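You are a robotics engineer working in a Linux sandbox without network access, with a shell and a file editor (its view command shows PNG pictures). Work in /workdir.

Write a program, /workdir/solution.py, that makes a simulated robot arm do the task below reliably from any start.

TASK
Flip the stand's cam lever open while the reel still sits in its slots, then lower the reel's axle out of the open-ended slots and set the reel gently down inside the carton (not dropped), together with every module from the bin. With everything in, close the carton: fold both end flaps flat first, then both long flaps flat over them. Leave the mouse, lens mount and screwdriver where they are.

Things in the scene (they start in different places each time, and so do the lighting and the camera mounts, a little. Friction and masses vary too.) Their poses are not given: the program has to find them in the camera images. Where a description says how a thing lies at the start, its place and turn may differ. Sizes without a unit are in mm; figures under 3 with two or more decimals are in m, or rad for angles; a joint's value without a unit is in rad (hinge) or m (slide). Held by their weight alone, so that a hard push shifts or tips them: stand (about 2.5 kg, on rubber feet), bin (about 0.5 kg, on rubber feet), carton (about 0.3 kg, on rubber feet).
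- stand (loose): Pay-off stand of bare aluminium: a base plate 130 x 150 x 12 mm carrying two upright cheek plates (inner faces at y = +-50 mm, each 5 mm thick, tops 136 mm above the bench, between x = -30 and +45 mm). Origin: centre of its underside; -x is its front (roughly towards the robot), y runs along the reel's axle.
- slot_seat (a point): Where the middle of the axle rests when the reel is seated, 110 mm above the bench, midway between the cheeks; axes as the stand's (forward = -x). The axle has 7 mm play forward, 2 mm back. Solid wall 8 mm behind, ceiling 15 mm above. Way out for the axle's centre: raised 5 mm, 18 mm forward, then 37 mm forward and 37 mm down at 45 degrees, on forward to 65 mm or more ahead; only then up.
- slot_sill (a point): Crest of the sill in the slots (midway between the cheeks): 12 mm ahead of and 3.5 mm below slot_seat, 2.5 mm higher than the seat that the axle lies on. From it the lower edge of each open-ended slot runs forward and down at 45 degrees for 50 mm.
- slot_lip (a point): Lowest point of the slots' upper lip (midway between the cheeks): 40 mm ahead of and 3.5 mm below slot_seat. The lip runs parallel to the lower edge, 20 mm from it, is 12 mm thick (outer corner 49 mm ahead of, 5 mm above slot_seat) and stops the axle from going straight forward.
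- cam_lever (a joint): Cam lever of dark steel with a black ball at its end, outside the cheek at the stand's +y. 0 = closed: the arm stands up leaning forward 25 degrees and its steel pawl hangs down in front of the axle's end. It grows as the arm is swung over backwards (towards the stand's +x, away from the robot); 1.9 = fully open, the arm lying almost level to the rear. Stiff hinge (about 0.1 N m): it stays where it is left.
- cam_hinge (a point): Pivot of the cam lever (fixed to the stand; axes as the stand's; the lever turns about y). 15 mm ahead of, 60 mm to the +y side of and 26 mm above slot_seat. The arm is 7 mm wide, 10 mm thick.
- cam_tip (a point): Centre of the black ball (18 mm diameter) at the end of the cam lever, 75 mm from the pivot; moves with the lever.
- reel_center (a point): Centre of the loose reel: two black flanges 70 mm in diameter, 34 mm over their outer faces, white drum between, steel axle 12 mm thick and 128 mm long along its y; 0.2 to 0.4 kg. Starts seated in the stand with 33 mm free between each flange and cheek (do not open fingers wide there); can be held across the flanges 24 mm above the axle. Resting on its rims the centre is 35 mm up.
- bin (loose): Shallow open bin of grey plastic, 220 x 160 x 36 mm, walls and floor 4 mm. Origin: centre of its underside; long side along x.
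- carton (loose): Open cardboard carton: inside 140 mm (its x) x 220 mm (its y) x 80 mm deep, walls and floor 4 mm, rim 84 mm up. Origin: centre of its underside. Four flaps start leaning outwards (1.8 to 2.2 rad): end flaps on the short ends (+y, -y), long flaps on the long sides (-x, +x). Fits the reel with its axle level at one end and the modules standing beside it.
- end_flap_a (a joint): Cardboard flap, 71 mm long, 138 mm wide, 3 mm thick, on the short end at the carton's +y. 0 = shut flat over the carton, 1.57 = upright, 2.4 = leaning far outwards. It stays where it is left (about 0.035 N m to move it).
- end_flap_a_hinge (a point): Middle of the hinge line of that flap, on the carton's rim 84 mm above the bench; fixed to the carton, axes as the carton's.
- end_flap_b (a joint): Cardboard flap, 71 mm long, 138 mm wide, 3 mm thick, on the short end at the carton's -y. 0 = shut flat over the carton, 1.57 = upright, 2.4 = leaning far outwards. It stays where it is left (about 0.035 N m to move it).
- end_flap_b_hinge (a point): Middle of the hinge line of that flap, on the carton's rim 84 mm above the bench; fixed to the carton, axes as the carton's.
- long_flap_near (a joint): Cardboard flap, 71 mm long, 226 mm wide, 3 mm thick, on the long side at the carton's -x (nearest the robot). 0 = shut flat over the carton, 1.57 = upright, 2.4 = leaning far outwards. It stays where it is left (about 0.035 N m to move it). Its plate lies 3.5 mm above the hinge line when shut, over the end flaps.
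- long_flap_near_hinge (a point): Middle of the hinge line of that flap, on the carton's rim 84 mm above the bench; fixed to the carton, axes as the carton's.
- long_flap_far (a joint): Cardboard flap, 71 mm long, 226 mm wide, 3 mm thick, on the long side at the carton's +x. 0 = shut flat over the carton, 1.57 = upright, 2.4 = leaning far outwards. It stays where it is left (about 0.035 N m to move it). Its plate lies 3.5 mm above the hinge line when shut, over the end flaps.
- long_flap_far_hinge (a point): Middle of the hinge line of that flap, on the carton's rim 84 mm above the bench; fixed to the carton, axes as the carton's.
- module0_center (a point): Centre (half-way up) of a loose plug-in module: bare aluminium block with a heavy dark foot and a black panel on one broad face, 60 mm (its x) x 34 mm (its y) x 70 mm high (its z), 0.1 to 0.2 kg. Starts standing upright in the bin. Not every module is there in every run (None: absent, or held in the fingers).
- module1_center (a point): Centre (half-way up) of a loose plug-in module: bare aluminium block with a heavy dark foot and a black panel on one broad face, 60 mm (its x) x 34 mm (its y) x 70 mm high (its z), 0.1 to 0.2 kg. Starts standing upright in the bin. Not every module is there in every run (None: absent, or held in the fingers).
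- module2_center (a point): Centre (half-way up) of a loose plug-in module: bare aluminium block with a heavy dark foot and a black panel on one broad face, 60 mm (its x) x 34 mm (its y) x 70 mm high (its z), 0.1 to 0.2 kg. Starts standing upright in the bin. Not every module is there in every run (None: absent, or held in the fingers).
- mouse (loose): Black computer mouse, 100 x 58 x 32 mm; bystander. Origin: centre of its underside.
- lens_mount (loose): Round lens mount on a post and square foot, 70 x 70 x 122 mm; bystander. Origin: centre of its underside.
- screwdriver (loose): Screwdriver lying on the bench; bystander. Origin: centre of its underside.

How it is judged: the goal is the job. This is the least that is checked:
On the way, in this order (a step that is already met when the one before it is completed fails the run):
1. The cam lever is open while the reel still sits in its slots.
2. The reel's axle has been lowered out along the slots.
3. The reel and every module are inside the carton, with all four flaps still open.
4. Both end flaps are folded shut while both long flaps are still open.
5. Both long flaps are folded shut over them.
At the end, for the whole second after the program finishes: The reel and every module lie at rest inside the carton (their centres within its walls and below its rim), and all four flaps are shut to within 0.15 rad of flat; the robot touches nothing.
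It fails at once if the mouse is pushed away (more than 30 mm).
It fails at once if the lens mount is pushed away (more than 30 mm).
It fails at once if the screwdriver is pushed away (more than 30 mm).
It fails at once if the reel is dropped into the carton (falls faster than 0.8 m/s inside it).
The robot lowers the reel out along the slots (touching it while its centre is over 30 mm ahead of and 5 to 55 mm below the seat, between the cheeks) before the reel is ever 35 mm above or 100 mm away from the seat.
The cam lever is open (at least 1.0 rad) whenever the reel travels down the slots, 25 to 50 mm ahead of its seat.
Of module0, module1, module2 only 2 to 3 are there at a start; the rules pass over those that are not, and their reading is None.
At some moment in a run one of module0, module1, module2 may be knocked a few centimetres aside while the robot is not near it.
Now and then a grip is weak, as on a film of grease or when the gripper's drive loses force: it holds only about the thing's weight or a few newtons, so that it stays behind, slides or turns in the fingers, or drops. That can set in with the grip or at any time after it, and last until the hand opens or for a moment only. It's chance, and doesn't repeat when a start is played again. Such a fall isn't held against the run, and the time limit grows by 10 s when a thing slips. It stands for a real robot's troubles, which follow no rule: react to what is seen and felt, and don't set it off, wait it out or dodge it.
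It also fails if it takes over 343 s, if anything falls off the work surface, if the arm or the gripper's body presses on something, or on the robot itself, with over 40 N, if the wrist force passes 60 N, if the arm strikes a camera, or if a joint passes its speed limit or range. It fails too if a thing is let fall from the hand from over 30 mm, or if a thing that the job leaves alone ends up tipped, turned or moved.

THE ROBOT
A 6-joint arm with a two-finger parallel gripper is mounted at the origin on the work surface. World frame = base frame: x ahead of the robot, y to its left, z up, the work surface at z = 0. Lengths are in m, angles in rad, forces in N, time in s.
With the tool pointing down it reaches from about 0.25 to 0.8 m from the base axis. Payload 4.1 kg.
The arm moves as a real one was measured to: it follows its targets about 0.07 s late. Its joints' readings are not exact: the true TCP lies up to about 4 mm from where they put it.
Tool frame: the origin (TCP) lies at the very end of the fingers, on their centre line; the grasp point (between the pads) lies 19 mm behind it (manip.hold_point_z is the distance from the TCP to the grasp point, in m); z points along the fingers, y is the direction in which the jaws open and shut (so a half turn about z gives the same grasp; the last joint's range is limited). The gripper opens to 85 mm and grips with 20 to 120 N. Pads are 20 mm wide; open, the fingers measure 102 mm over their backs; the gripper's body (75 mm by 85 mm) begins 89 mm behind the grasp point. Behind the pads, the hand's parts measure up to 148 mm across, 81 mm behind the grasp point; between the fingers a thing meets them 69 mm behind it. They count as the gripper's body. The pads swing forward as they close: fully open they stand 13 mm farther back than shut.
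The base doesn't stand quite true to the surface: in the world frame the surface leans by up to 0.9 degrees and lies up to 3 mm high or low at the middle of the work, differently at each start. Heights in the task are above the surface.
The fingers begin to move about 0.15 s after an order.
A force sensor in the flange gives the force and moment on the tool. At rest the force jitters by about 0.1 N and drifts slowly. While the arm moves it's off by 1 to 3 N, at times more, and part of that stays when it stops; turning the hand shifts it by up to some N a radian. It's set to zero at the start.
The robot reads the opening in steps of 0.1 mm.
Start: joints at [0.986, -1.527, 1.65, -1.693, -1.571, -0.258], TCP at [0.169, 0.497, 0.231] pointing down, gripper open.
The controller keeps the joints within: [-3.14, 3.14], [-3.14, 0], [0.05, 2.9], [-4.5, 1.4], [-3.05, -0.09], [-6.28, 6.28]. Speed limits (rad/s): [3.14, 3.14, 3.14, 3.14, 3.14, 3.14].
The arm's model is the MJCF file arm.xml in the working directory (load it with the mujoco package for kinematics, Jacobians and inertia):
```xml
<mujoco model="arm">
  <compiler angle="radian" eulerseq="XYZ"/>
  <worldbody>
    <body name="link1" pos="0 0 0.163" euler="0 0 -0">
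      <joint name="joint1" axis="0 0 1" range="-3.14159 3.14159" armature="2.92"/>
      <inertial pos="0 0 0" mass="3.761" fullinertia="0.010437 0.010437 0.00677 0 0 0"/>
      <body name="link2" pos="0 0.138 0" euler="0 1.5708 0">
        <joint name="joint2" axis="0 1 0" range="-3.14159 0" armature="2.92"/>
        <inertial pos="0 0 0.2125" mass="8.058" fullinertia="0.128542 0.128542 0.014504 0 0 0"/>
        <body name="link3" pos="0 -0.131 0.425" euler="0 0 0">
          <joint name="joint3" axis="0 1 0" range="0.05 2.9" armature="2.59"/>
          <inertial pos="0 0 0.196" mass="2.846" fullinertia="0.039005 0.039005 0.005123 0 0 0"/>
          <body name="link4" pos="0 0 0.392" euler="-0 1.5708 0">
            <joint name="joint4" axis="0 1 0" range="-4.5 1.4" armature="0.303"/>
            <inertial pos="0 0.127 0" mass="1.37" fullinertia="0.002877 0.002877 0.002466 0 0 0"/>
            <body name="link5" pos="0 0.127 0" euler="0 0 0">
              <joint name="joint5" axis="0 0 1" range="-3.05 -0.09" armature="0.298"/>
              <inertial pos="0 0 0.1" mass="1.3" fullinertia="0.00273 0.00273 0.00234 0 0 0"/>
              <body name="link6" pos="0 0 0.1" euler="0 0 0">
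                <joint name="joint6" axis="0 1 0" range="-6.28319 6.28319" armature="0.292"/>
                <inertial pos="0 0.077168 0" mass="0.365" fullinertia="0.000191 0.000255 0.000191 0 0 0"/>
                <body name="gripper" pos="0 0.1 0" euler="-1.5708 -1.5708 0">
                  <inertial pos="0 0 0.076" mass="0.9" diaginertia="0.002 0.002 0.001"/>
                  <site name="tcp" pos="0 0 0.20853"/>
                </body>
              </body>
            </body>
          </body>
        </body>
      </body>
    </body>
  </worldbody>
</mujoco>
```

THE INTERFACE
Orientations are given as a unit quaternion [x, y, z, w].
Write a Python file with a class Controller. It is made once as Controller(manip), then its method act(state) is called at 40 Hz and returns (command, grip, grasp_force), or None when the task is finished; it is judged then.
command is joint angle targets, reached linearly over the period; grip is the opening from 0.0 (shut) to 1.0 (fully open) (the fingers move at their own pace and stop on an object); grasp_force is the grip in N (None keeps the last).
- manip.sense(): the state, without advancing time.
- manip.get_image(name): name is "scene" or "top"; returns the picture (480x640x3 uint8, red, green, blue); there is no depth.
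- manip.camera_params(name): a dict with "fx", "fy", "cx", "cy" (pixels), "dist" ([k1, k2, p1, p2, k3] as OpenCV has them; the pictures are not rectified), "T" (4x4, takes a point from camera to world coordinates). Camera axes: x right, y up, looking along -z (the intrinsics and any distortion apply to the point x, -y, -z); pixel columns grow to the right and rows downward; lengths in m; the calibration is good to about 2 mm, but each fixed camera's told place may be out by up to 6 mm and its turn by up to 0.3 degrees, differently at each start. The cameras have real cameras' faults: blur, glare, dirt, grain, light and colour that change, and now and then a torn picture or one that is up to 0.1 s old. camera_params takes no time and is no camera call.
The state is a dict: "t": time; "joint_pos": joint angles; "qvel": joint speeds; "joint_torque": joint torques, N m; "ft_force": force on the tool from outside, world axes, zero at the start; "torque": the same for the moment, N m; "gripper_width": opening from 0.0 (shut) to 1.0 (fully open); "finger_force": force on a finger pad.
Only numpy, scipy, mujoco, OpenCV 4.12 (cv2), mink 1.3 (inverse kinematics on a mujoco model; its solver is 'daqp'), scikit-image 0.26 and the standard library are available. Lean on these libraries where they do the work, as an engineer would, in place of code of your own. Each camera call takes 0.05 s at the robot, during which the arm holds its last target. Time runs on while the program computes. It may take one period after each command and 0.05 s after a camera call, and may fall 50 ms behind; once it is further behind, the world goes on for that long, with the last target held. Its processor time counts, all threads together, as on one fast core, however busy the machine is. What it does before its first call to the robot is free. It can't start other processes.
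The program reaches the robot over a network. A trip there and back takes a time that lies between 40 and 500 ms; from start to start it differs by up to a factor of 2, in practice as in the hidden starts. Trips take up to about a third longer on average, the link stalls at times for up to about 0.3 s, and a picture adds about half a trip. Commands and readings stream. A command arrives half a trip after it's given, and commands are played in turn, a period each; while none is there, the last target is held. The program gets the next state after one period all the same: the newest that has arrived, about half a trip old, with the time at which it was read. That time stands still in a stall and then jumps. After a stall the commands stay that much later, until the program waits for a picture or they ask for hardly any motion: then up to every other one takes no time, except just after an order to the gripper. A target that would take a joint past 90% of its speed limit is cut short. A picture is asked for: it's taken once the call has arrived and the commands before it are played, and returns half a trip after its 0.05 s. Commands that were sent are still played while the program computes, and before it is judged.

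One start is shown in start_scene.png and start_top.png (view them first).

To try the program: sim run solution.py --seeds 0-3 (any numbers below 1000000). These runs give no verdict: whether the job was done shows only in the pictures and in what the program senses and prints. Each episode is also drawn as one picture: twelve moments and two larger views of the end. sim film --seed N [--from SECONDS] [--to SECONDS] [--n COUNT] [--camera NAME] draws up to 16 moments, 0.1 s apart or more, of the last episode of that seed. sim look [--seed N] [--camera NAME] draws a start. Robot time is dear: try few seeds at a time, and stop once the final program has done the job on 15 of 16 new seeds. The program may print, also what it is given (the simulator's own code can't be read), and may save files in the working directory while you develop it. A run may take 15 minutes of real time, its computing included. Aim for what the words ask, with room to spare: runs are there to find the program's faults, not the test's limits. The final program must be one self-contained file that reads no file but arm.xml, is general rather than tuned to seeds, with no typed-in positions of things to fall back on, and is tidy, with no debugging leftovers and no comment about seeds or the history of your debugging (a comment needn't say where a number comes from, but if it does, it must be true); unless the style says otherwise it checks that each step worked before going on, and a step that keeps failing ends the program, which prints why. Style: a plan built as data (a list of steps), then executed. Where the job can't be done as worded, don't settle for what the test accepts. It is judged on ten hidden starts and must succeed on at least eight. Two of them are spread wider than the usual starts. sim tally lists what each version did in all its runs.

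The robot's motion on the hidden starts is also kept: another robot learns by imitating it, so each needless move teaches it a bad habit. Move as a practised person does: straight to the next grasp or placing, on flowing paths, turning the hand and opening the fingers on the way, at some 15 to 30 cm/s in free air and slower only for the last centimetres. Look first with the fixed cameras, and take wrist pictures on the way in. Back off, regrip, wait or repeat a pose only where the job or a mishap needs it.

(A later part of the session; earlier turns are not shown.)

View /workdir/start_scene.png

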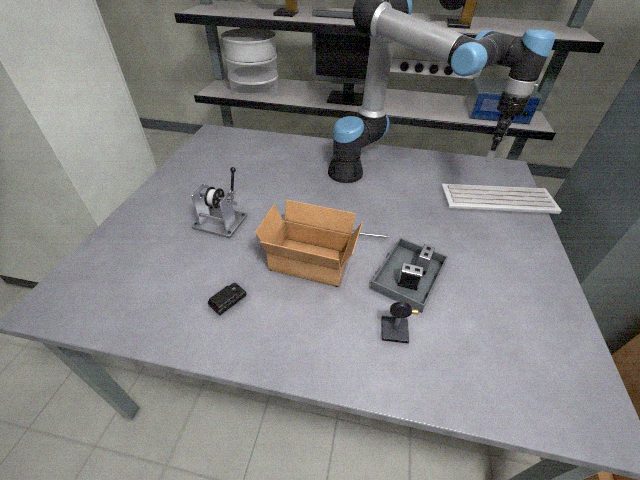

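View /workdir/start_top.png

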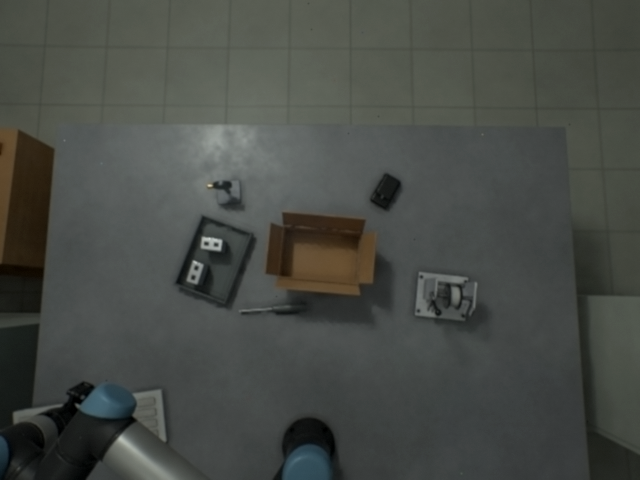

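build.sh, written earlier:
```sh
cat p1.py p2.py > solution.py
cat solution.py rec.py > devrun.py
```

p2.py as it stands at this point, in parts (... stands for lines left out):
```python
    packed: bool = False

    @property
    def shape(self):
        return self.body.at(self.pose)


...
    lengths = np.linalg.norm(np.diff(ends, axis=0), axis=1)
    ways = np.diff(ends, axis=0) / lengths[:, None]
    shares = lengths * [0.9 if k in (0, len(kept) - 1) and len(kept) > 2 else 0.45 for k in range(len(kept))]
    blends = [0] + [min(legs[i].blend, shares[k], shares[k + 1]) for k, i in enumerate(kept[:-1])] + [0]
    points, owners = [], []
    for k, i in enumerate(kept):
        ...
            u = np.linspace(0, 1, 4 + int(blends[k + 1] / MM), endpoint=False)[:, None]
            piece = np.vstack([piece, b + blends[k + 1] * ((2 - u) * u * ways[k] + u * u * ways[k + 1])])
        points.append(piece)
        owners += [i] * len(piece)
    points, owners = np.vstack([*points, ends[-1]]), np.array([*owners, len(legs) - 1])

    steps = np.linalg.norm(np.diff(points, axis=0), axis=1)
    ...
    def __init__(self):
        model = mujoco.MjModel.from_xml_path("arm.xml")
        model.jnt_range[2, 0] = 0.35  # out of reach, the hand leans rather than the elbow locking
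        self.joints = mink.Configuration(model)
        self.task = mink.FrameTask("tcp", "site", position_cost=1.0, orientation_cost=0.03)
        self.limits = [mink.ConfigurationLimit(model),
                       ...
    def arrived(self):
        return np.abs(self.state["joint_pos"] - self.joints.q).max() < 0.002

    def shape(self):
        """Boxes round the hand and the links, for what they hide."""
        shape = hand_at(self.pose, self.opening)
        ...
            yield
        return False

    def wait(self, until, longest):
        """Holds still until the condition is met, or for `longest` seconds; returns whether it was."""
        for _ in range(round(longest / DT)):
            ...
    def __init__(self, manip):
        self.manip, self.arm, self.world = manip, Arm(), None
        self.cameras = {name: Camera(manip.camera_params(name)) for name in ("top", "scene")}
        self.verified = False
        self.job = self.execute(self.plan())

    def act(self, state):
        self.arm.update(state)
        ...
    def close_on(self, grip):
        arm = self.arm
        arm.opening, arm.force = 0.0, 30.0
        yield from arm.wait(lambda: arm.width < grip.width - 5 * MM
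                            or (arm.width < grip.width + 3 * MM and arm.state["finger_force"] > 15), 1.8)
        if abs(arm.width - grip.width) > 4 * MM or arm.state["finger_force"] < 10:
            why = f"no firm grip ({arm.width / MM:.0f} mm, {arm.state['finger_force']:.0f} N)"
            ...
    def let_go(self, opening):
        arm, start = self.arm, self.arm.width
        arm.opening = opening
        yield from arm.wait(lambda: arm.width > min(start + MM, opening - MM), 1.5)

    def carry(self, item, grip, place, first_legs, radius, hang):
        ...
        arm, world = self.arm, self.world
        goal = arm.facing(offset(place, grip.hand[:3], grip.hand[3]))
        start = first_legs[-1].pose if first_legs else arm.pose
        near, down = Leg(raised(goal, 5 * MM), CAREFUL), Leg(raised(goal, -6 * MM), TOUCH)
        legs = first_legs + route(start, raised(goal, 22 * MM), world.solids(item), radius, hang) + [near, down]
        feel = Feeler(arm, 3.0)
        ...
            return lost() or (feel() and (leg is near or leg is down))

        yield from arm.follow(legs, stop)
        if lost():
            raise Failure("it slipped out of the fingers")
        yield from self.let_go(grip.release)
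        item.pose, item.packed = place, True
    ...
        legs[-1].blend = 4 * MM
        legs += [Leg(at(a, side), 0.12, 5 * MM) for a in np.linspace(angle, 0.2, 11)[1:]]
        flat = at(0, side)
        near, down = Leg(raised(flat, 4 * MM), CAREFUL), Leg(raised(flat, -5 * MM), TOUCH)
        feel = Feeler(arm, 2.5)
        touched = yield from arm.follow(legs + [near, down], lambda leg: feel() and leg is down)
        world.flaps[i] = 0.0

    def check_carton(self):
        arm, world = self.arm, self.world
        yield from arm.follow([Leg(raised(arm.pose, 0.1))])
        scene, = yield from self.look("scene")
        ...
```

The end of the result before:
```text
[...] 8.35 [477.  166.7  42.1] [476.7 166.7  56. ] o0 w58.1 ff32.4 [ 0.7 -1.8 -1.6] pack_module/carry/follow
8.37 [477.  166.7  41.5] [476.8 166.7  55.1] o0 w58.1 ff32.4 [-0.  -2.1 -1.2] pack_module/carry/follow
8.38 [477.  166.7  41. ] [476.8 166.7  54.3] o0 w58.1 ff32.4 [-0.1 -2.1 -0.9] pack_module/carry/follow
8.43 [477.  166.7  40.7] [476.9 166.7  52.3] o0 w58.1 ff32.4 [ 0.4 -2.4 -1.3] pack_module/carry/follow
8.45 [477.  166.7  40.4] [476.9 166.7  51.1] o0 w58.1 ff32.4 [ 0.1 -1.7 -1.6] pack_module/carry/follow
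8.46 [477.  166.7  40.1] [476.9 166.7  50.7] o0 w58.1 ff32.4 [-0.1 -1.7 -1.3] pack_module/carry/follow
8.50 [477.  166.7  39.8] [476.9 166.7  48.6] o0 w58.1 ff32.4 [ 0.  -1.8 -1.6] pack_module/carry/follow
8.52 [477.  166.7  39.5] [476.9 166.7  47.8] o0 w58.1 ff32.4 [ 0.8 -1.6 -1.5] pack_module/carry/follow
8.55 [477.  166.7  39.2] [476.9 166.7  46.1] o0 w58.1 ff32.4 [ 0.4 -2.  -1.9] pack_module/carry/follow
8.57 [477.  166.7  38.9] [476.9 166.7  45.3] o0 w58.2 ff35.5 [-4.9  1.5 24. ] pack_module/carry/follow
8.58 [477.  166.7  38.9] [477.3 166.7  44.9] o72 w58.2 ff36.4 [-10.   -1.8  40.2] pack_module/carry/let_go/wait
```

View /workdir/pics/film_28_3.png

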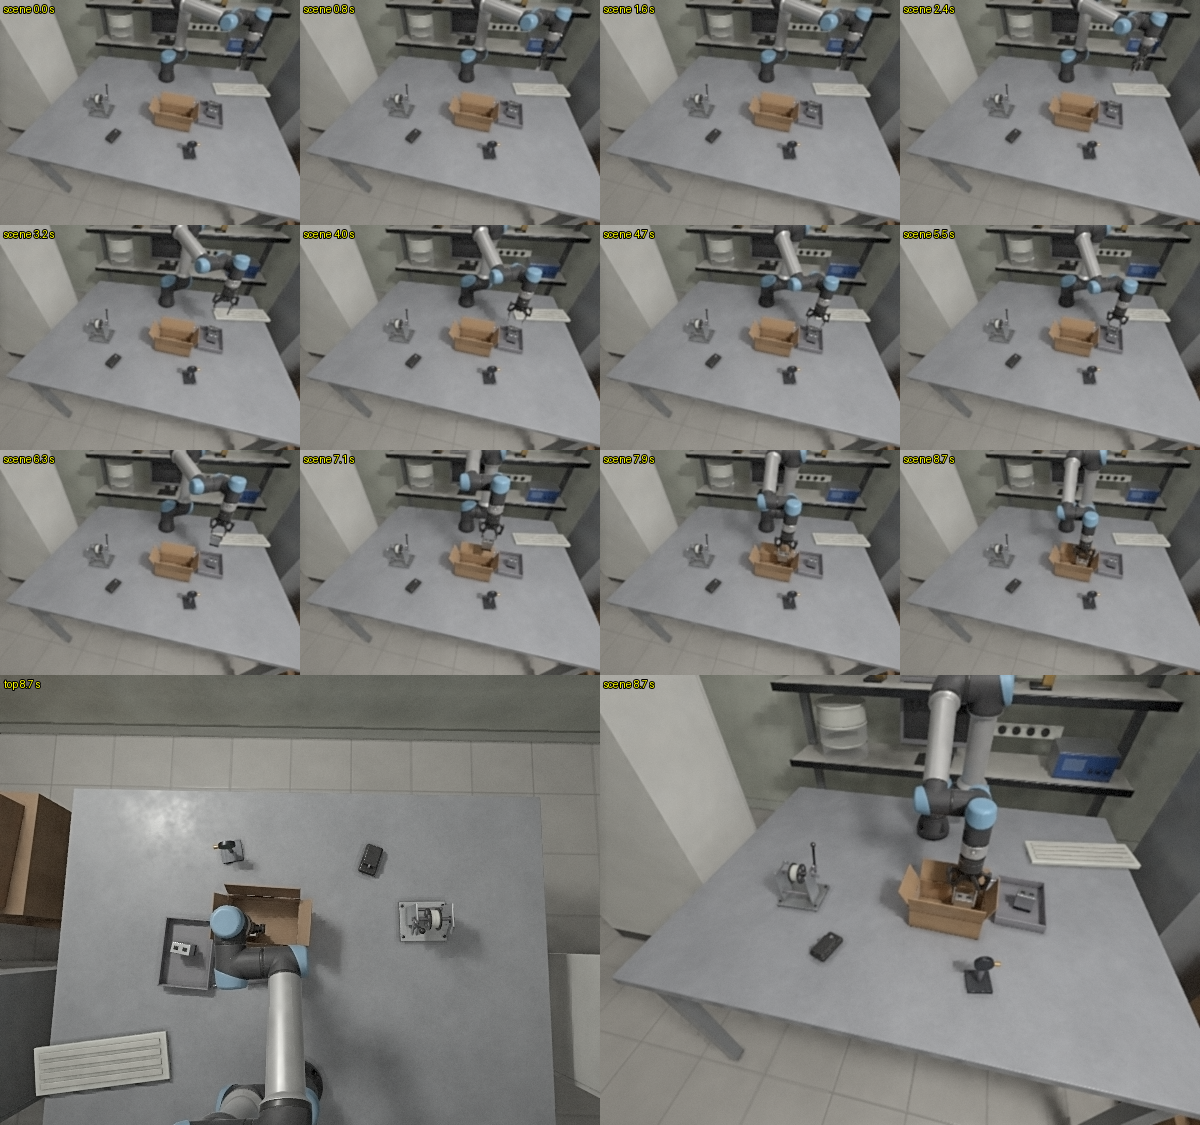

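```bash
cd /workdir; python - <<'E'
s=open('p2.py').read()
s=s.replace('''    def shape(self):
        """Boxes round the hand''','''    @property
    def lag(self):
        """How far the TCP, as last read, is above its target."""
        self.sensed.update(self.state["joint_pos"])
        read, target = (c.get_transform_frame_to_world("tcp", "site").translation() for c in (self.sensed, self.joints))
        return read[2] - target[2]

    def shape(self):
        """Boxes round the hand''')
s=s.replace("self.joints = mink.Configuration(model)","self.joints, self.sensed = mink.Configuration(model), mink.Configuration(model)")
s=s.replace('''    def wait(self, until''','''    def creep(self, depth, lead, stop):
        """Sinks by at most `depth` until `stop()`; returns whether that happened.

        The target never runs more than `lead` ahead of the readings, which bounds the force of a
        contact however late the link reports it.
        """
        lowest = self.pose[2] - depth
        for _ in range(round(8 / DT)):
            if stop():
                return True
            lag = self.lag
            if self.pose[2] <= lowest and lag < 0.2 * MM:
                break
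            sink = np.clip(lead - lag, 0, lead * DT / 0.25)
            self.aim(raised(self.pose, -sink * (self.pose[2] > lowest)))
            yield
        return False

    def wait(self, until''')
a=s.index("        near, down = Leg(raised(goal");b=s.index("        if lost():\n")
s=s[:a]+'''        near = Leg(raised(goal, 5 * MM), CAREFUL)
        legs = first_legs + route(start, raised(goal, 18 * MM), world.solids(item), radius, hang) + [near]
        feel = Feeler(arm, 3.0)

        def lost():
            return arm.width < grip.width - 8 * MM

        yield from arm.follow(legs, lambda leg: feel() and False or lost())
        if self.k % 2 == 0: arm.opening = arm.width + (arm.state["finger_force"] - 10) / 18 * MM
        self.k += 1
        yield from arm.wait(lambda: feel() and False, 0.7)
        t = yield from arm.creep(10 * MM, 0.8 * MM, feel)
        print('touch', t, (arm.pose[2] + arm.lag - goal[2]) / MM)
        yield from arm.wait(lambda: False, 0.4)
'''+s[b:]
s=s.replace("self.verified = False\n","self.verified = False\n        self.k = 0\n").replace("0.0, 30.0\n        yield from arm.wait","0.0, 20.0\n        yield from arm.wait")
a=s.index("        near, down = Leg(raised(flat");b=s.index("        world.flaps[i] = 0.0")
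s=s[:a]+'''        feel = Feeler(arm, 2.5)
        yield from arm.follow(legs + [Leg(raised(flat, 6 * MM), CAREFUL)], lambda leg: feel() and False)
        t = yield from arm.creep(12 * MM, 0.8 * MM, feel)
        print('flap touch', t, (arm.pose[2] + arm.lag - flat[2]) / MM)
        yield from arm.wait(lambda: False, 0.4)
'''+s[b:]
s=s.replace('''    blends = [0] + [min(legs[i].blend, shares[k], shares[k + 1]) for''','''    shares[:-1] = np.where((ways[:-1] * ways[1:]).sum(1) > 0.9999, shares[:-1], shares[:-1])
    blends = [0] + [min(legs[i].blend, shares[k], shares[k + 1]) for''') if 0 else s
s=s.replace("        owners += [i] * len(piece)\n","        late = len(u) // 2 if k + 1 < len(kept) else 0\n        owners += [i] * (len(piece) - late) + [kept[min(k + 1, len(kept) - 1)]] * late\n")
open('p2.py','w').write(s)
E
sh build.sh; sim run devrun.py --seeds 3; python lg.py last 0 200 3 | grep -E "creep|carry/wait|fold_next/wait|let_go"
```

```text
seed 3: ran (60.37 s, 1.64 s of it while the program computed)
  peaks (forces smoothed over 0.04 s; joint_speed as a share of its limit): {'wrist_N': 10.63, 'joint_speed': 0.49}
  printed:
    runs/9290700369
      4.0 miss [-3.7  2. ] err [-2.  -3.1  1. ]
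    touch True 1.2813222736010808
      13.6 miss [0.2 1.1] err [-2.6 -2.8  1.7]
    touch True 0.9245200316189833
      26.3 miss [ 2.  -1.6] err [-3.5 -1.5 -0.3]
    touch True 2.169714029694042
    flap touch True 0.46499384773351915
    flap touch True 1.2288464751305517
    flap touch True 0.50318661908344
    flap touch True 1.2318731791800819
    Done: the carton is packed and shut.
seed 3 drawn, picture: /workdir/pics/film_29_3.png
1 run
8.84 [477.  166.7  49. ] [476.8 166.7  56.8] o59 w58.7 ff21.8 [-0.3 -1.4 -1.8] pack_module/carry/wait
8.93 [477.  166.7  49. ] [476.9 166.7  52.7] o59 w58.7 ff21.8 [ 0.4 -2.  -1.7] pack_module/carry/wait
9.00 [477.  166.7  49. ] [476.8 166.7  49.8] o59 w58.7 ff21.8 [ 1.  -2.  -2.4] pack_module/carry/wait
9.07 [477.  166.7  49. ] [476.8 166.7  48.8] o59 w58.7 ff21.8 [ 0.4 -1.3 -1.9] pack_module/carry/wait
9.13 [477.  166.7  49. ] [476.9 166.7  48.8] o59 w58.7 ff21.8 [ 0.5 -1.7 -2.1] pack_module/carry/wait
9.22 [477.  166.7  49. ] [476.9 166.7  48.9] o59 w59.3 ff10.0 [-0.1 -1.4 -1.8] pack_module/carry/wait
9.28 [477.  166.7  49. ] [476.9 166.7  48.9] o59 w59.3 ff9.8 [ 0.3 -1.8 -1.7] pack_module/carry/wait
9.38 [477.  166.7  49. ] [476.9 166.7  48.9] o59 w59.3 ff9.8 [ 0.3 -1.5 -1.7] pack_module/carry/wait
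9.45 [477.  166.7  49. ] [476.9 166.7  48.9] o59 w59.3 ff9.8 [ 0.3 -2.1 -1.3] pack_module/carry/wait
9.52 [477.  166.7  48.9] [476.9 166.7  48.9] o59 w59.3 ff9.8 [-0.  -1.5 -1.9] pack_module/carry/creep
9.59 [477.  166.7  48.7] [476.9 166.7  48.9] o59 w59.3 ff9.8 [-0.1 -1.8 -1.4] pack_module/carry/creep
9.67 [477.  166.7  48.4] [476.9 166.7  48.9] o59 w59.3 ff9.8 [ 0.2 -1.6 -1.4] pack_module/carry/creep
9.74 [477.  166.7  48.2] [476.9 166.7  48.9] o59 w59.3 ff9.8 [ 0.1 -1.7 -1.8] pack_module/carry/creep
9.82 [477.  166.7  48. ] [476.9 166.7  48.7] o59 w59.3 ff9.8 [ 0.6 -1.6 -1.6] pack_module/carry/creep
9.89 [477.  166.7  47.7] [476.9 166.7  48.4] o59 w59.3 ff9.8 [ 0.1 -1.7 -1.4] pack_module/carry/creep
9.97 [477.  166.7  47.5] [476.9 166.7  48.2] o59 w59.3 ff9.8 [ 0.  -1.4 -1.7] pack_module/carry/creep
10.04 [477.  166.7  47.2] [476.9 166.7  47.9] o59 w59.3 ff9.8 [ 0.1 -1.3 -1.6] pack_module/carry/creep
10.12 [477.  166.7  47. ] [476.9 166.7  47.7] o59 w59.3 ff9.8 [ 0.  -1.6 -1.8] pack_module/carry/creep
10.20 [477.  166.7  46.8] [476.9 166.7  47.4] o59 w59.3 ff9.8 [-0.  -1.8 -1.3] pack_module/carry/creep
10.27 [477.  166.7  46.5] [476.9 166.7  47.2] o59 w59.3 ff9.8 [ 0.  -1.8 -1.5] pack_module/carry/creep
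10.35 [477.  166.7  46.3] [476.9 166.7  47. ] o59 w59.3 ff9.8 [ 0.  -1.8 -1.6] pack_module/carry/creep
10.42 [477.  166.7  46. ] [476.9 166.7  46.7] o59 w59.3 ff9.8 [-0.3 -1.9 -1.5] pack_module/carry/creep
10.49 [477.  166.7  45.8] [476.9 166.7  46.5] o59 w59.3 ff9.8 [-0.6 -1.8 -1.2] pack_module/carry/creep
10.57 [477.  166.7  45.6] [476.9 166.7  46.2] o59 w59.3 ff9.8 [-0.1 -1.4 -1.7] pack_module/carry/creep
10.64 [477.  166.7  45.3] [476.9 166.7  46. ] o59 w59.3 ff9.8 [-0.3 -1.7 -1.8] pack_module/carry/creep
10.72 [477.  166.7  45.1] [476.9 166.7  45.8] o59 w59.3 ff9.8 [ 0.2 -2.1 -2. ] pack_module/carry/creep
10.79 [477.  166.7  44.8] [476.9 166.7  45.5] o59 w59.3 ff9.8 [-0.2 -1.3 -1.8] pack_module/carry/creep
10.88 [477.  166.7  44.6] [477.  166.7  45.3] o59 w59.3 ff9.9 [-0.4 -1.6  1.2] pack_module/carry/creep
10.94 [477.  166.7  44.5] [477.1 166.7  45.3] o59 w59.3 ff10.0 [-0.9 -1.7  4.1] pack_module/carry/wait
11.02 [477.  166.7  44.5] [477.2 166.7  45.2] o59 w59.3 ff10.1 [-1.7 -1.3  6.5] pack_module/carry/wait
11.08 [477.  166.7  44.5] [477.2 166.8  45.1] o59 w59.3 ff9.7 [-1.6 -0.1  7.1] pack_module/carry/wait
11.17 [477.  166.7  44.5] [477.3 166.9  45. ] o59 w59.3 ff9.5 [-2.2 -0.   8.5] pack_module/carry/wait
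11.22 [477.  166.7  44.5] [477.3 166.9  45. ] o59 w59.3 ff9.5 [-2.4  0.   8.2] pack_module/carry/wait
11.32 [477.  166.7  44.5] [477.2 166.9  45. ] o72 w59.3 ff9.5 [-2.8 -0.4  8. ] pack_module/carry/let_go/wait
11.39 [477.  166.7  44.5] [477.3 166.9  45. ] o72 w59.3 ff9.5 [-2.4 -0.4  8.4] pack_module/carry/let_go/wait
11.47 [477.  166.7  44.5] [477.3 166.9  45. ] o72 w59.3 ff9.5 [-2.4  0.1  8.1] pack_module/carry/let_go/wait
11.53 [477.  166.7  44.5] [477.3 166.9  45. ] o72 w59.3 ff9.5 [-2.5 -0.1  8.1] pack_module/carry/let_go/wait
11.62 [477.  166.7  44.5] [477.3 166.9  45. ] o72 w59.3 ff9.5 [-2.5 -0.5  8.5] pack_module/carry/let_go/wait
18.26 [540.9 164.   49. ] [540.8 163.9  54.8] o0 w58.8 ff19.9 [ 0.7 -1.4 -1.5] pack_module/carry/wait
18.33 [540.9 164.   49. ] [540.9 163.9  51.3] o0 w58.8 ff19.9 [ 0.6 -0.9 -1. ] pack_module/carry/wait
18.42 [540.9 164.   49. ] [540.7 163.9  49. ] o0 w58.8 ff19.9 [ 0.  -1.9 -1.7] pack_module/carry/wait
18.48 [540.9 164.   49. ] [540.8 163.9  48.8] o0 w58.8 ff19.9 [ 0.6 -1.8 -1.7] pack_module/carry/wait
18.57 [540.9 164.   49. ] [540.8 164.   48.9] o0 w58.8 ff19.9 [ 0.7 -1.9 -1.1] pack_module/carry/wait
18.62 [540.9 164.   49. ] [540.9 163.9  48.9] o0 w58.8 ff19.9 [ 0.5 -1.7 -1.3] pack_module/carry/wait
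18.72 [540.9 164.   49. ] [540.8 164.   48.9] o0 w58.8 ff19.9 [ 0.4 -2.1 -1.2] pack_module/carry/wait
18.79 [540.9 164.   49. ] [540.9 163.9  48.9] o0 w58.8 ff19.9 [ 0.5 -1.6 -1.7] pack_module/carry/wait
18.85 [540.9 164.   49. ] [540.9 163.9  48.9] o0 w58.8 ff19.9 [ 0.5 -2.2 -1.6] pack_module/carry/wait
18.94 [540.9 164.   48.9] [540.9 164.   48.9] o0 w58.8 ff19.9 [ 0.7 -2.1 -1.2] pack_module/carry/creep
19.02 [540.9 164.   48.7] [540.9 163.9  48.9] o0 w58.8 ff19.9 [ 0.5 -1.6 -1.4] pack_module/carry/creep
19.07 [540.9 164.   48.4] [540.9 163.9  48.9] o0 w58.8 ff19.9 [ 0.5 -1.6 -1.8] pack_module/carry/creep
19.16 [540.9 164.   48.2] [540.9 163.9  48.9] o0 w58.8 ff19.9 [ 0.5 -1.9 -1.9] pack_module/carry/creep
19.24 [540.9 164.   48. ] [540.9 164.   48.7] o0 w58.8 ff19.9 [ 0.5 -1.9 -1.2] pack_module/carry/creep
19.32 [540.9 164.   47.7] [540.9 163.9  48.4] o0 w58.8 ff19.9 [ 0.5 -2.1 -1.1] pack_module/carry/creep
19.38 [540.9 164.   47.5] [540.9 163.9  48.2] o0 w58.8 ff19.9 [ 0.4 -2.1 -1.3] pack_module/carry/creep
19.46 [540.9 164.   47.2] [540.9 164.   48. ] o0 w58.8 ff19.9 [ 0.3 -1.9 -1.5] pack_module/carry/creep
19.54 [540.9 164.   47. ] [540.9 163.9  47.7] o0 w58.8 ff19.9 [ 0.5 -1.9 -1.4] pack_module/carry/creep
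19.61 [540.9 164.   46.8] [540.9 163.9  47.5] o0 w58.8 ff19.9 [ 0.1 -1.9 -1.1] pack_module/carry/creep
19.68 [540.9 164.   46.5] [540.9 164.   47.2] o0 w58.8 ff19.9 [ 0.5 -1.7 -0.9] pack_module/carry/creep
19.76 [540.9 164.   46.3] [540.9 164.   47. ] o0 w58.8 ff19.9 [ 0.7 -2.  -1.5] pack_module/carry/creep
19.83 [540.9 164.   46. ] [540.9 164.   46.8] o0 w58.8 ff19.9 [ 0.6 -2.  -1.3] pack_module/carry/creep
19.92 [540.9 164.   45.8] [540.9 163.9  46.5] o0 w58.8 ff19.9 [ 0.3 -1.8 -1.1] pack_module/carry/creep
19.99 [540.9 164.   45.6] [540.9 163.9  46.2] o0 w58.8 ff19.9 [ 0.5 -1.4 -1. ] pack_module/carry/creep
20.06 [540.9 164.   45.3] [540.9 164.   46. ] o0 w58.8 ff19.9 [ 0.2 -1.3 -1. ] pack_module/carry/creep
20.13 [540.9 164.   45.1] [540.9 164.   45.8] o0 w58.8 ff19.9 [ 0.3 -1.6 -1.2] pack_module/carry/creep
20.21 [540.9 164.   44.8] [540.9 164.   45.5] o0 w58.8 ff19.9 [ 0.2 -1.7 -1.1] pack_module/carry/creep
20.27 [540.9 164.   44.6] [540.9 163.9  45.4] o0 w58.8 ff19.9 [-0.2 -1.9 -1.3] pack_module/carry/creep
20.35 [540.9 164.   44.4] [540.9 163.9  45.1] o0 w58.8 ff20.0 [-0.7 -1.4 -0.6] pack_module/carry/creep
20.44 [540.9 164.   44.2] [541.  163.9  45. ] o0 w58.8 ff19.9 [-0.8 -2.1  2. ] pack_module/carry/creep
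20.51 [540.9 164.   44.2] [541.  163.9  44.8] o0 w58.8 ff19.9 [-0.8 -2.2  2.6] pack_module/carry/wait
20.58 [540.9 164.   44.2] [541.1 163.9  44.6] o0 w58.8 ff19.9 [-0.1 -2.3  2.2] pack_module/carry/wait
20.66 [540.9 164.   44.2] [541.1 163.9  44.4] o0 w58.9 ff19.9 [-0.4 -2.5  1.8] pack_module/carry/wait
20.73 [540.9 164.   44.2] [541.1 163.9  44.3] o0 w58.9 ff19.9 [-0.2 -2.3  2.4] pack_module/carry/wait
20.81 [540.9 164.   44.2] [541.1 163.9  44.3] o0 w58.9 ff19.9 [ 0.2 -2.1  2. ] pack_module/carry/wait
20.88 [540.9 164.   44.2] [541.1 163.9  44.3] o72 w58.9 ff19.9 [-0.1 -1.9  1.8] pack_module/carry/let_go/wait
20.96 [540.9 164.   44.2] [541.1 163.9  44.3] o72 w58.9 ff19.9 [-0.5 -2.3  2.2] pack_module/carry/let_go/wait
21.04 [540.9 164.   44.2] [541.1 163.9  44.3] o72 w58.9 ff19.9 [-0.2 -2.   1.9] pack_module/carry/let_go/wait
21.12 [540.9 164.   44.2] [541.1 163.9  44.3] o72 w58.9 ff19.9 [-0.2 -2.5  2.1] pack_module/carry/let_go/wait
21.18 [540.9 164.   44.2] [541.1 163.9  44.4] o72 w59.3 ff10.5 [ 0.2 -1.  -0.7] pack_module/carry/let_go/wait
34.17 [505.   73.4  57. ] [504.8  73.4  61. ] o33 w32.4 ff21.7 [ 0.4 -0.7 -3.6] pack_reel/carry/wait
34.24 [505.   73.4  57. ] [504.8  73.4  58.2] o33 w32.4 ff21.7 [ 0.4 -0.5 -4.6] pack_reel/carry/wait
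34.33 [505.   73.4  57. ] [504.6  73.4  56.7] o33 w32.4 ff21.7 [ 0.8 -0.3 -3.8] pack_reel/carry/wait
34.40 [505.   73.4  57. ] [504.7  73.4  56.7] o33 w32.4 ff21.7 [ 0.2 -0.5 -3.9] pack_reel/carry/wait
34.48 [505.   73.4  57. ] [504.8  73.4  56.7] o33 w33.1 ff11.5 [ 0.5 -0.1 -3.8] pack_reel/carry/wait
34.55 [505.   73.4  57. ] [504.8  73.4  56.7] o33 w33.1 ff11.2 [ 1.  -0.4 -3.7] pack_reel/carry/wait
34.63 [505.   73.4  57. ] [504.8  73.4  56.7] o33 w33.1 ff11.2 [ 0.3 -0.5 -3.7] pack_reel/carry/wait
34.69 [505.   73.4  57. ] [504.8  73.4  56.7] o33 w33.1 ff11.2 [ 0.4 -0.6 -3.5] pack_reel/carry/wait
34.78 [505.   73.4  57. ] [504.8  73.4  56.7] o33 w33.1 ff11.2 [ 0.4 -0.2 -4.1] pack_reel/carry/wait
34.85 [505.   73.4  56.8] [504.8  73.4  56.7] o33 w33.1 ff11.2 [ 0.2 -0.5 -3.8] pack_reel/carry/creep
34.92 [505.   73.4  56.6] [504.8  73.5  56.7] o33 w33.1 ff11.2 [ 0.3 -0.1 -3.9] pack_reel/carry/creep
35.01 [505.   73.4  56.4] [504.8  73.4  56.7] o33 w33.1 ff11.2 [ 0.4 -0.3 -4. ] pack_reel/carry/creep
35.08 [505.   73.4  56.1] [504.8  73.5  56.6] o33 w33.1 ff11.2 [ 0.2 -0.3 -3.8] pack_reel/carry/creep
35.15 [505.   73.4  55.9] [504.8  73.4  56.4] o33 w33.1 ff11.2 [ 0.5 -0.2 -3.5] pack_reel/carry/creep
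35.23 [505.   73.4  55.6] [504.8  73.4  56.2] o33 w33.1 ff11.2 [ 0.6 -0.4 -3.4] pack_reel/carry/creep
35.30 [505.   73.4  55.4] [504.8  73.4  55.9] o33 w33.1 ff11.2 [ 0.3 -0.3 -3.5] pack_reel/carry/creep
35.38 [505.   73.4  55.2] [504.8  73.4  55.7] o33 w33.1 ff11.2 [ 0.4 -0.5 -3.5] pack_reel/carry/creep
35.46 [505.   73.4  54.9] [504.8  73.4  55.4] o33 w33.1 ff11.2 [ 0.1 -0.2 -3.9] pack_reel/carry/creep
35.52 [505.   73.4  54.7] [504.8  73.4  55.2] o33 w33.1 ff11.2 [ 0.4 -0.4 -4. ] pack_reel/carry/creep
35.60 [505.   73.4  54.4] [504.8  73.4  55. ] o33 w33.1 ff11.2 [ 0.1 -0.6 -3.6] pack_reel/carry/creep
35.67 [505.   73.4  54.2] [504.8  73.4  54.8] o33 w33.1 ff11.2 [ 1.1 -0.6 -3.4] pack_reel/carry/creep
35.76 [505.   73.4  54. ] [504.8  73.5  54.5] o33 w33.1 ff11.2 [ 0.4 -0.6 -3.4] pack_reel/carry/creep
35.83 [505.   73.4  53.7] [504.8  73.5  54.3] o33 w33.1 ff11.3 [ 0.5 -0.2 -1.5] pack_reel/carry/creep
35.89 [505.   73.4  53.6] [504.9  73.5  54.2] o33 w33.1 ff11.5 [-0.2 -0.2  0.2] pack_reel/carry/wait
35.97 [505.   73.4  53.6] [504.9  73.5  54. ] o33 w33.1 ff11.7 [-1.4  0.1  2.1] pack_reel/carry/wait
36.06 [505.   73.4  53.6] [505.   73.5  53.9] o33 w33.1 ff11.9 [-1.8  0.6  5.6] pack_reel/carry/wait
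36.12 [505.   73.4  53.6] [505.1  73.5  53.8] o33 w33.1 ff12.1 [-2.4  1.1  7. ] pack_reel/carry/wait
36.20 [505.   73.4  53.6] [505.1  73.5  53.8] o33 w33.1 ff12.0 [-2.3  1.2  6.5] pack_reel/carry/wait
36.28 [505.   73.4  53.6] [505.1  73.5  53.8] o33 w33.1 ff12.0 [-2.7  0.6  6.7] pack_reel/carry/wait
36.33 [505.   73.4  53.6] [505.1  73.5  53.8] o46 w33.1 ff12.0 [-2.4  0.8  6.4] pack_reel/carry/let_go/wait
36.42 [505.   73.4  53.6] [505.1  73.5  53.8] o46 w33.1 ff12.0 [-2.7  0.6  6.7] pack_reel/carry/let_go/wait
36.50 [505.   73.4  53.6] [505.1  73.5  53.8] o46 w33.1 ff12.0 [-2.6  0.9  6.8] pack_reel/carry/let_go/wait
36.58 [505.   73.4  53.6] [505.1  73.5  53.8] o46 w33.1 ff12.0 [-2.6  0.8  7. ] pack_reel/carry/let_go/wait
39.50 [504.3  56.4  91.5] [504.2  54.2  99.4] o0 w0.0 ff0.4 [ 0.5  1.1 -0.4] fold_next/creep
39.57 [504.3  56.4  91.5] [504.2  55.4  95.3] o0 w0.0 ff0.3 [ 0.4 -0.3  0.7] fold_next/creep
39.66 [504.3  56.4  91.4] [504.3  56.2  92. ] o0 w0.0 ff0.3 [-0.   0.  -0.1] fold_next/creep
39.71 [504.3  56.4  91.2] [504.2  56.4  91.5] o0 w0.0 ff0.2 [-0.3 -0.6  0.5] fold_next/creep
39.80 [504.3  56.4  90.9] [504.3  56.4  91.5] o0 w0.0 ff0.2 [-0.1 -0.8  0.6] fold_next/creep
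39.88 [504.3  56.4  90.7] [504.3  56.4  91.5] o0 w0.0 ff0.2 [-0.4 -0.8  0.4] fold_next/creep
39.95 [504.3  56.4  90.5] [504.3  56.4  91.3] o0 w0.0 ff0.2 [-0.6 -0.3  0.7] fold_next/creep
40.02 [504.3  56.4  90.3] [504.3  56.4  91.1] o0 w0.0 ff0.2 [-0.6 -0.1  0.6] fold_next/creep
40.10 [504.3  56.4  90. ] [504.3  56.4  90.8] o0 w0.0 ff0.2 [-0.4 -0.5  0.5] fold_next/creep
40.17 [504.3  56.4  89.8] [504.3  56.4  90.6] o0 w0.0 ff0.2 [-0.7 -0.1  0.5] fold_next/creep
40.25 [504.3  56.4  89.6] [504.3  56.4  90.4] o0 w0.0 ff0.2 [-0.5 -0.   0.6] fold_next/creep
40.31 [504.3  56.4  89.4] [504.3  56.4  90.2] o0 w0.0 ff0.3 [-0.5 -0.2  0.4] fold_next/creep
40.41 [504.3  56.4  89.2] [504.3  56.5  89.9] o0 w0.0 ff0.3 [-0.4  0.5  0.7] fold_next/creep
40.48 [504.3  56.4  89. ] [504.3  56.5  89.7] o0 w0.0 ff0.3 [-0.5 -0.1  0.6] fold_next/creep
40.55 [504.3  56.4  88.8] [504.3  56.5  89.6] o0 w0.0 ff0.3 [-0.8  0.1  0.1] fold_next/creep
40.63 [504.3  56.4  88.6] [504.3  56.5  89.3] o0 w0.0 ff0.3 [-0.6  0.3  0.7] fold_next/creep
40.71 [504.3  56.4  88.3] [504.3  56.5  89.1] o0 w0.0 ff0.3 [-0.7  0.4  0.4] fold_next/creep
40.78 [504.3  56.4  88.1] [504.3  56.5  88.9] o0 w0.0 ff0.3 [-0.5  0.5  0.7] fold_next/creep
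40.83 [504.3  56.4  87.9] [504.3  56.5  88.7] o0 w0.0 ff0.3 [-0.5  0.7  0.8] fold_next/creep
40.92 [504.3  56.4  87.7] [504.3  56.5  88.5] o0 w0.0 ff0.3 [-0.2  0.8  0.4] fold_next/creep
41.00 [504.3  56.4  87.4] [504.3  56.5  88.2] o0 w0.0 ff0.3 [-0.2  0.5  0.9] fold_next/creep
41.08 [504.3  56.4  87.2] [504.3  56.5  88. ] o0 w0.0 ff0.3 [-0.4  0.5  0.5] fold_next/creep
41.10 [504.3  56.4  87.2] [504.3  56.5  88. ] o0 w0.0 ff0.3 [-0.3  0.3  0.7] fold_next/creep
41.23 [504.3  56.4  86.9] [504.3  56.5  87.6] o0 w0.0 ff0.3 [-0.1  0.5  0.8] fold_next/creep
41.31 [504.3  56.4  86.7] [504.3  56.5  87.4] o0 w0.0 ff0.3 [-0.2  0.5  0.7] fold_next/creep
41.38 [504.3  56.4  86.4] [504.3  56.5  87.2] o0 w0.0 ff0.3 [-0.1  0.5  0.7] fold_next/creep
41.46 [504.3  56.4  86.2] [504.3  56.5  87. ] o0 w0.0 ff0.3 [-0.4  0.4  0.8] fold_next/creep
41.52 [504.3  56.4  86. ] [504.3  56.5  86.8] o0 w0.0 ff0.3 [-0.5  1.   0.4] fold_next/creep
41.60 [504.3  56.4  85.8] [504.3  56.5  86.6] o0 w0.0 ff0.3 [0.  0.7 0.3] fold_next/creep
41.68 [504.3  56.4  85.5] [504.3  56.5  86.3] o0 w0.0 ff0.3 [-0.6  0.8  0.7] fold_next/creep
41.76 [504.3  56.4  85.3] [504.4  56.5  86.1] o0 w-0.0 ff0.7 [-0.7  0.5  1.4] fold_next/creep
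41.83 [504.3  56.4  85.2] [504.4  56.5  86. ] o0 w-0.0 ff1.7 [-0.8  1.   3.3] fold_next/creep
41.91 [504.3  56.4  85.2] [504.5  56.5  85.9] o0 w-0.0 ff3.0 [-1.9  0.9  5.7] fold_next/wait
41.98 [504.3  56.4  85.2] [504.5  56.5  85.8] o0 w-0.0 ff4.0 [-2.6  0.9  8.1] fold_next/wait
42.06 [504.3  56.4  85.2] [504.6  56.5  85.8] o0 w-0.0 ff4.5 [-3.4  1.   9.2] fold_next/wait
42.12 [504.3  56.4  85.2] [504.6  56.5  85.8] o0 w-0.0 ff4.5 [-2.7  1.   9.4] fold_next/wait
42.20 [504.3  56.4  85.2] [504.6  56.5  85.7] o0 w-0.0 ff4.4 [-2.9  1.1  8.7] fold_next/wait
45.06 [509.9 186.3  91.5] [509.9 187.4  95.3] o0 w0.0 ff0.3 [ 0.1  0.5 -0.3] fold_next/creep
45.12 [509.9 186.3  91.5] [509.9 186.6  92.6] o0 w0.0 ff0.2 [ 0.2  0.4 -0.8] fold_next/creep
45.21 [509.9 186.3  91.3] [509.8 186.3  91.5] o0 w0.0 ff0.2 [ 0.1  0.6 -0.1] fold_next/creep
45.28 [509.9 186.3  91. ] [509.9 186.3  91.5] o0 w0.0 ff0.1 [-0.2  0.4 -0.2] fold_next/creep
45.36 [509.9 186.3  90.8] [509.9 186.3  91.5] o0 w-0.0 ff0.1 [ 0.   0.1 -0. ] fold_next/creep
45.42 [509.9 186.3  90.6] [509.9 186.3  91.4] o0 w-0.0 ff0.2 [-0.1  0.5  0.5] fold_next/creep
45.50 [509.9 186.3  90.4] [509.9 186.3  91.2] o0 w-0.0 ff0.2 [-0.8  0.4  0.7] fold_next/creep
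45.58 [509.9 186.3  90.2] [509.9 186.3  90.9] o0 w-0.0 ff0.2 [-0.3  0.   0.5] fold_next/creep
45.65 [509.9 186.3  89.9] [509.9 186.3  90.7] o0 w-0.0 ff0.2 [-0.6 -0.   0.4] fold_next/creep
45.73 [509.9 186.3  89.7] [509.9 186.3  90.5] o0 w-0.0 ff0.2 [-0.4 -0.3 -0.1] fold_next/creep
45.81 [509.9 186.3  89.5] [509.9 186.3  90.3] o0 w-0.0 ff0.2 [-0.1  0.3  0.3] fold_next/creep
45.88 [509.9 186.3  89.3] [509.9 186.3  90.1] o0 w-0.0 ff0.2 [-0.  -0.1  0.4] fold_next/creep
45.96 [509.9 186.3  89. ] [509.9 186.3  89.8] o0 w-0.0 ff0.2 [-0.2 -0.3  0.3] fold_next/creep
46.03 [509.9 186.3  88.8] [509.9 186.3  89.6] o0 w-0.0 ff0.2 [-0.2 -0.6  0.2] fold_next/creep
46.10 [509.9 186.3  88.6] [509.9 186.3  89.4] o0 w-0.0 ff0.2 [-0.4 -0.4  0.2] fold_next/creep
46.17 [509.9 186.3  88.4] [509.9 186.2  89.2] o0 w-0.0 ff0.2 [-0.7 -0.5  0.2] fold_next/creep
46.25 [509.9 186.3  88.1] [509.9 186.3  88.9] o0 w-0.0 ff0.2 [-0.9 -0.1  0.2] fold_next/creep
46.33 [509.9 186.3  87.9] [509.9 186.3  88.7] o0 w-0.0 ff0.2 [-0.2 -0.4  0.5] fold_next/creep
46.40 [509.9 186.3  87.7] [509.9 186.2  88.5] o0 w-0.0 ff0.2 [-0.4 -0.5  0.2] fold_next/creep
46.46 [509.9 186.3  87.5] [509.9 186.2  88.3] o0 w-0.0 ff0.2 [-0.  -0.4  0.8] fold_next/creep
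46.55 [509.9 186.3  87.3] [509.9 186.2  88. ] o0 w-0.0 ff0.2 [-0.3 -0.4  0.3] fold_next/creep
46.63 [509.9 186.3  87. ] [509.9 186.2  87.8] o0 w0.0 ff0.3 [-0.4 -0.9  0.6] fold_next/creep
46.70 [509.9 186.3  86.8] [509.9 186.2  87.6] o0 w0.0 ff0.3 [-0.3 -0.4  1. ] fold_next/creep
46.77 [509.9 186.3  86.6] [509.9 186.2  87.4] o0 w0.0 ff0.3 [-0.5 -0.5  0.7] fold_next/creep
46.86 [509.9 186.3  86.4] [509.9 186.2  87.1] o0 w0.0 ff0.3 [ 0.  -0.7  0.4] fold_next/creep
46.92 [509.9 186.3  86.1] [509.9 186.2  86.9] o0 w-0.0 ff0.3 [-0.  -0.7  0.5] fold_next/creep
47.01 [509.9 186.3  86. ] [510.  186.2  86.8] o0 w-0.0 ff1.5 [-0.9 -0.8  2.8] fold_next/creep
47.08 [509.9 186.3  86. ] [510.1 186.2  86.7] o0 w-0.0 ff2.5 [-1.2 -1.4  5.4] fold_next/wait
47.16 [509.9 186.3  86. ] [510.1 186.2  86.6] o0 w-0.0 ff3.5 [-2.1 -1.3  6.8] fold_next/wait
47.23 [509.9 186.3  86. ] [510.1 186.2  86.5] o0 w-0.0 ff4.2 [-2.5 -1.5  8.3] fold_next/wait
47.30 [509.9 186.3  86. ] [510.1 186.2  86.5] o0 w-0.0 ff4.4 [-2.8 -1.5  8.3] fold_next/wait
47.36 [509.9 186.3  86. ] [510.1 186.2  86.5] o0 w-0.0 ff4.3 [-2.8 -1.3  8.2] fold_next/wait
50.31 [484.1 122.4  95. ] [481.7 122.5 100.9] o0 w0.0 ff0.3 [ 0.2  0.6 -0.1] fold_next/creep
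50.36 [484.1 122.4  95. ] [482.7 122.4  98. ] o0 w-0.0 ff0.3 [-1.1  1.   0.1] fold_next/creep
50.46 [484.1 122.4  94.8] [483.8 122.4  95.1] o0 w-0.0 ff0.2 [-0.2 -0.3  0. ] fold_next/creep
50.52 [484.1 122.4  94.6] [484.  122.3  94.9] o0 w-0.0 ff0.2 [-0.6  0.1  0.2] fold_next/creep
50.60 [484.1 122.4  94.4] [484.1 122.3  95. ] o0 w-0.0 ff0.0 [-0.2  0.1  0.1] fold_next/creep
50.68 [484.1 122.4  94.1] [484.1 122.4  94.9] o0 w-0.0 ff0.2 [-0.3  0.2  0.3] fold_next/creep
50.75 [484.1 122.4  93.9] [484.1 122.4  94.7] o0 w-0.0 ff0.2 [-0.3 -0.4  0.5] fold_next/creep
50.83 [484.1 122.4  93.7] [484.2 122.3  94.5] o0 w0.0 ff0.2 [-0.3 -0.   0.5] fold_next/creep
50.90 [484.1 122.4  93.5] [484.2 122.3  94.3] o0 w0.0 ff0.2 [-0.3  0.2  0.6] fold_next/creep
50.98 [484.1 122.4  93.2] [484.2 122.3  94. ] o0 w0.0 ff0.3 [-0.2  0.1  0.5] fold_next/creep
51.05 [484.1 122.4  93. ] [484.2 122.4  93.8] o0 w0.0 ff0.3 [0.4 0.2 0.5] fold_next/creep
51.12 [484.1 122.4  92.8] [484.2 122.3  93.6] o0 w0.0 ff0.3 [0.2 0.3 0.7] fold_next/creep
51.21 [484.1 122.4  92.6] [484.2 122.4  93.4] o0 w0.0 ff0.3 [0.7 0.5 0.9] fold_next/creep
51.27 [484.1 122.4  92.4] [484.2 122.3  93.2] o0 w0.0 ff0.3 [ 0.2 -0.2  0.1] fold_next/creep
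51.36 [484.1 122.4  92.2] [484.2 122.3  93. ] o0 w0.0 ff0.3 [0.1 0.  0.3] fold_next/creep
51.42 [484.1 122.4  92. ] [484.2 122.3  92.8] o0 w0.0 ff0.3 [0.  0.1 0.6] fold_next/creep
51.51 [484.1 122.4  91.8] [484.2 122.3  92.6] o0 w0.0 ff0.3 [0.2 0.3 0.4] fold_next/creep
51.57 [484.1 122.4  91.6] [484.2 122.3  92.4] o0 w0.0 ff0.3 [0.1 0.3 0.2] fold_next/creep
51.65 [484.1 122.4  91.4] [484.2 122.3  92.1] o0 w0.0 ff0.3 [ 0.1  0.3 -0.1] fold_next/creep
51.73 [484.1 122.4  91.2] [484.2 122.4  91.9] o0 w0.0 ff0.3 [-0.1  0.3  0.3] fold_next/creep
51.81 [484.1 122.4  90.9] [484.2 122.3  91.7] o0 w0.0 ff0.3 [-0.  -0.1  0.6] fold_next/creep
51.88 [484.1 122.4  90.7] [484.2 122.4  91.5] o0 w0.0 ff0.3 [0.1 0.3 0.5] fold_next/creep
51.96 [484.1 122.4  90.5] [484.2 122.3  91.3] o0 w0.0 ff0.3 [0.3 0.2 0.3] fold_next/creep
52.02 [484.1 122.4  90.3] [484.2 122.4  91.1] o0 w0.0 ff0.3 [-0.   0.2  0.3] fold_next/creep
52.11 [484.1 122.4  90.1] [484.2 122.4  90.8] o0 w0.0 ff0.3 [0.4 0.1 0.2] fold_next/creep
52.17 [484.1 122.4  89.9] [484.2 122.4  90.7] o0 w0.0 ff0.3 [0.1 0.6 0.8] fold_next/creep
52.25 [484.1 122.4  89.7] [484.2 122.4  90.5] o0 w0.0 ff0.3 [0.2 0.4 0.2] fold_next/creep
52.33 [484.1 122.4  89.4] [484.2 122.3  90.2] o0 w0.0 ff0.3 [-0.   0.2  0.3] fold_next/creep
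52.41 [484.1 122.4  89.2] [484.2 122.4  90. ] o0 w0.0 ff0.3 [-0.2  0.2  0.4] fold_next/creep
52.48 [484.1 122.4  89. ] [484.2 122.4  89.8] o0 w0.0 ff0.3 [-0.2  0.3  0.5] fold_next/creep
52.56 [484.1 122.4  88.8] [484.2 122.3  89.6] o0 w0.0 ff0.9 [-0.3  0.6  1.9] fold_next/creep
52.62 [484.1 122.4  88.7] [484.3 122.3  89.5] o0 w-0.0 ff1.9 [-0.4  0.5  4. ] fold_next/wait
52.71 [484.1 122.4  88.7] [484.3 122.3  89.4] o0 w-0.0 ff3.0 [-1.4 -0.1  6. ] fold_next/wait
52.77 [484.1 122.4  88.7] [484.4 122.4  89.3] o0 w-0.0 ff4.1 [-2.5 -0.1  8.2] fold_next/wait
52.86 [484.1 122.4  88.7] [484.4 122.3  89.3] o0 w-0.0 ff4.6 [-2.9 -0.2  9.2] fold_next/wait
52.92 [484.1 122.4  88.7] [484.4 122.4  89.3] o0 w-0.0 ff4.6 [-2.8  0.2  9.4] fold_next/wait
53.00 [484.1 122.4  88.7] [484.4 122.4  89.3] o0 w-0.0 ff4.5 [-3.  -0.2  8.8] fold_next/wait
55.41 [530.1 120.4  95. ] [532.9 120.3 102.3] o0 w-0.0 ff0.3 [-0.   1.2 -0.3] fold_next/creep
55.48 [530.1 120.4  95. ] [531.3 120.3  98.1] o0 w-0.0 ff0.3 [-0.1  0.3  0. ] fold_next/creep
55.55 [530.1 120.4  95. ] [530.3 120.4  95.8] o0 w-0.0 ff0.2 [-0.2 -0.2 -0.3] fold_next/creep
55.63 [530.1 120.4  94.7] [530.1 120.4  95. ] o0 w-0.0 ff0.2 [-0.1 -0.1  0.4] fold_next/creep
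55.69 [530.1 120.4  94.5] [530.1 120.4  95. ] o0 w-0.0 ff0.2 [-0.   0.4  0.5] fold_next/creep
55.78 [530.1 120.4  94.3] [530.1 120.4  95. ] o0 w-0.0 ff0.2 [-0.5  0.3  0.8] fold_next/creep
55.84 [530.1 120.4  94.1] [530.1 120.4  94.9] o0 w-0.0 ff0.3 [-0.4  0.2  0.9] fold_next/creep
55.92 [530.1 120.4  93.8] [530.1 120.4  94.6] o0 w0.0 ff0.3 [-0.3  0.2  1.3] fold_next/creep
56.01 [530.1 120.4  93.6] [530.1 120.4  94.3] o0 w0.0 ff0.3 [-0.6  0.2  1. ] fold_next/creep
56.08 [530.1 120.4  93.4] [530.  120.4  94.2] o0 w0.0 ff0.3 [-0.7  0.2  0.9] fold_next/creep
56.15 [530.1 120.4  93.1] [530.  120.4  93.9] o0 w0.0 ff0.3 [-0.9 -0.2  0.6] fold_next/creep
56.23 [530.1 120.4  92.9] [530.  120.4  93.7] o0 w0.0 ff0.3 [-0.5 -0.2  0.4] fold_next/creep
56.30 [530.1 120.4  92.7] [530.  120.4  93.5] o0 w0.0 ff0.3 [-1.   0.1  0.5] fold_next/creep
56.38 [530.1 120.4  92.5] [530.  120.4  93.3] o0 w0.0 ff0.3 [-0.6 -0.1  0.4] fold_next/creep
56.43 [530.1 120.4  92.3] [530.  120.4  93.1] o0 w0.0 ff0.3 [-0.3 -0.3  0.6] fold_next/creep
56.52 [530.1 120.4  92.1] [530.  120.4  92.8] o0 w0.0 ff0.3 [-0.8  0.1  0.4] fold_next/creep
56.61 [530.1 120.4  91.8] [530.  120.4  92.5] o0 w0.0 ff0.3 [-1.3  0.2  0.6] fold_next/creep
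56.67 [530.1 120.4  91.6] [530.  120.4  92.3] o0 w0.0 ff0.3 [-0.4  0.1  0.2] fold_next/creep
56.75 [530.1 120.4  91.4] [530.  120.4  92.2] o0 w0.0 ff0.3 [-0.6  0.   0.6] fold_next/creep
56.83 [530.1 120.4  91.1] [530.  120.4  91.9] o0 w0.0 ff0.3 [-0.3 -0.2  0.4] fold_next/creep
56.91 [530.1 120.4  90.9] [530.  120.4  91.7] o0 w0.0 ff0.3 [-0.7 -0.1  0.3] fold_next/creep
56.98 [530.1 120.4  90.7] [530.  120.4  91.5] o0 w0.0 ff0.3 [-0.7 -0.1  0.7] fold_next/creep
57.06 [530.1 120.4  90.4] [530.  120.4  91.2] o0 w-0.0 ff0.4 [-1.  -0.1  0.8] fold_next/creep
57.12 [530.1 120.4  90.2] [530.  120.4  91. ] o0 w-0.0 ff0.4 [-0.7  0.1  0.6] fold_next/creep
57.20 [530.1 120.4  90. ] [530.  120.4  90.8] o0 w-0.0 ff0.4 [-0.9  0.3  0.6] fold_next/creep
57.27 [530.1 120.4  89.8] [530.  120.4  90.5] o0 w-0.0 ff0.4 [-0.8  0.2  0.9] fold_next/creep
57.35 [530.1 120.4  89.5] [530.  120.4  90.3] o0 w-0.0 ff1.1 [-1.5  0.3  2. ] fold_next/creep
57.42 [530.1 120.4  89.5] [530.1 120.4  90.2] o0 w-0.0 ff2.2 [-2.   0.1  4.5] fold_next/wait
57.50 [530.1 120.4  89.5] [530.2 120.4  90.1] o0 w-0.0 ff3.3 [-2.7  0.1  6.5] fold_next/wait
57.58 [530.1 120.4  89.5] [530.2 120.4  90.1] o0 w-0.0 ff4.6 [-3.9  0.   9.2] fold_next/wait
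57.65 [530.1 120.4  89.5] [530.2 120.4  90. ] o0 w-0.0 ff5.0 [-4.2 -0.   9.8] fold_next/wait
57.73 [530.1 120.4  89.5] [530.2 120.4  90. ] o0 w-0.0 ff4.9 [-4.5 -0.3  9.9] fold_next/wait
57.81 [530.1 120.4  89.5] [530.2 120.4  90. ] o0 w-0.0 ff4.9 [-4.  -0.2  9.7] fold_next/wait
```

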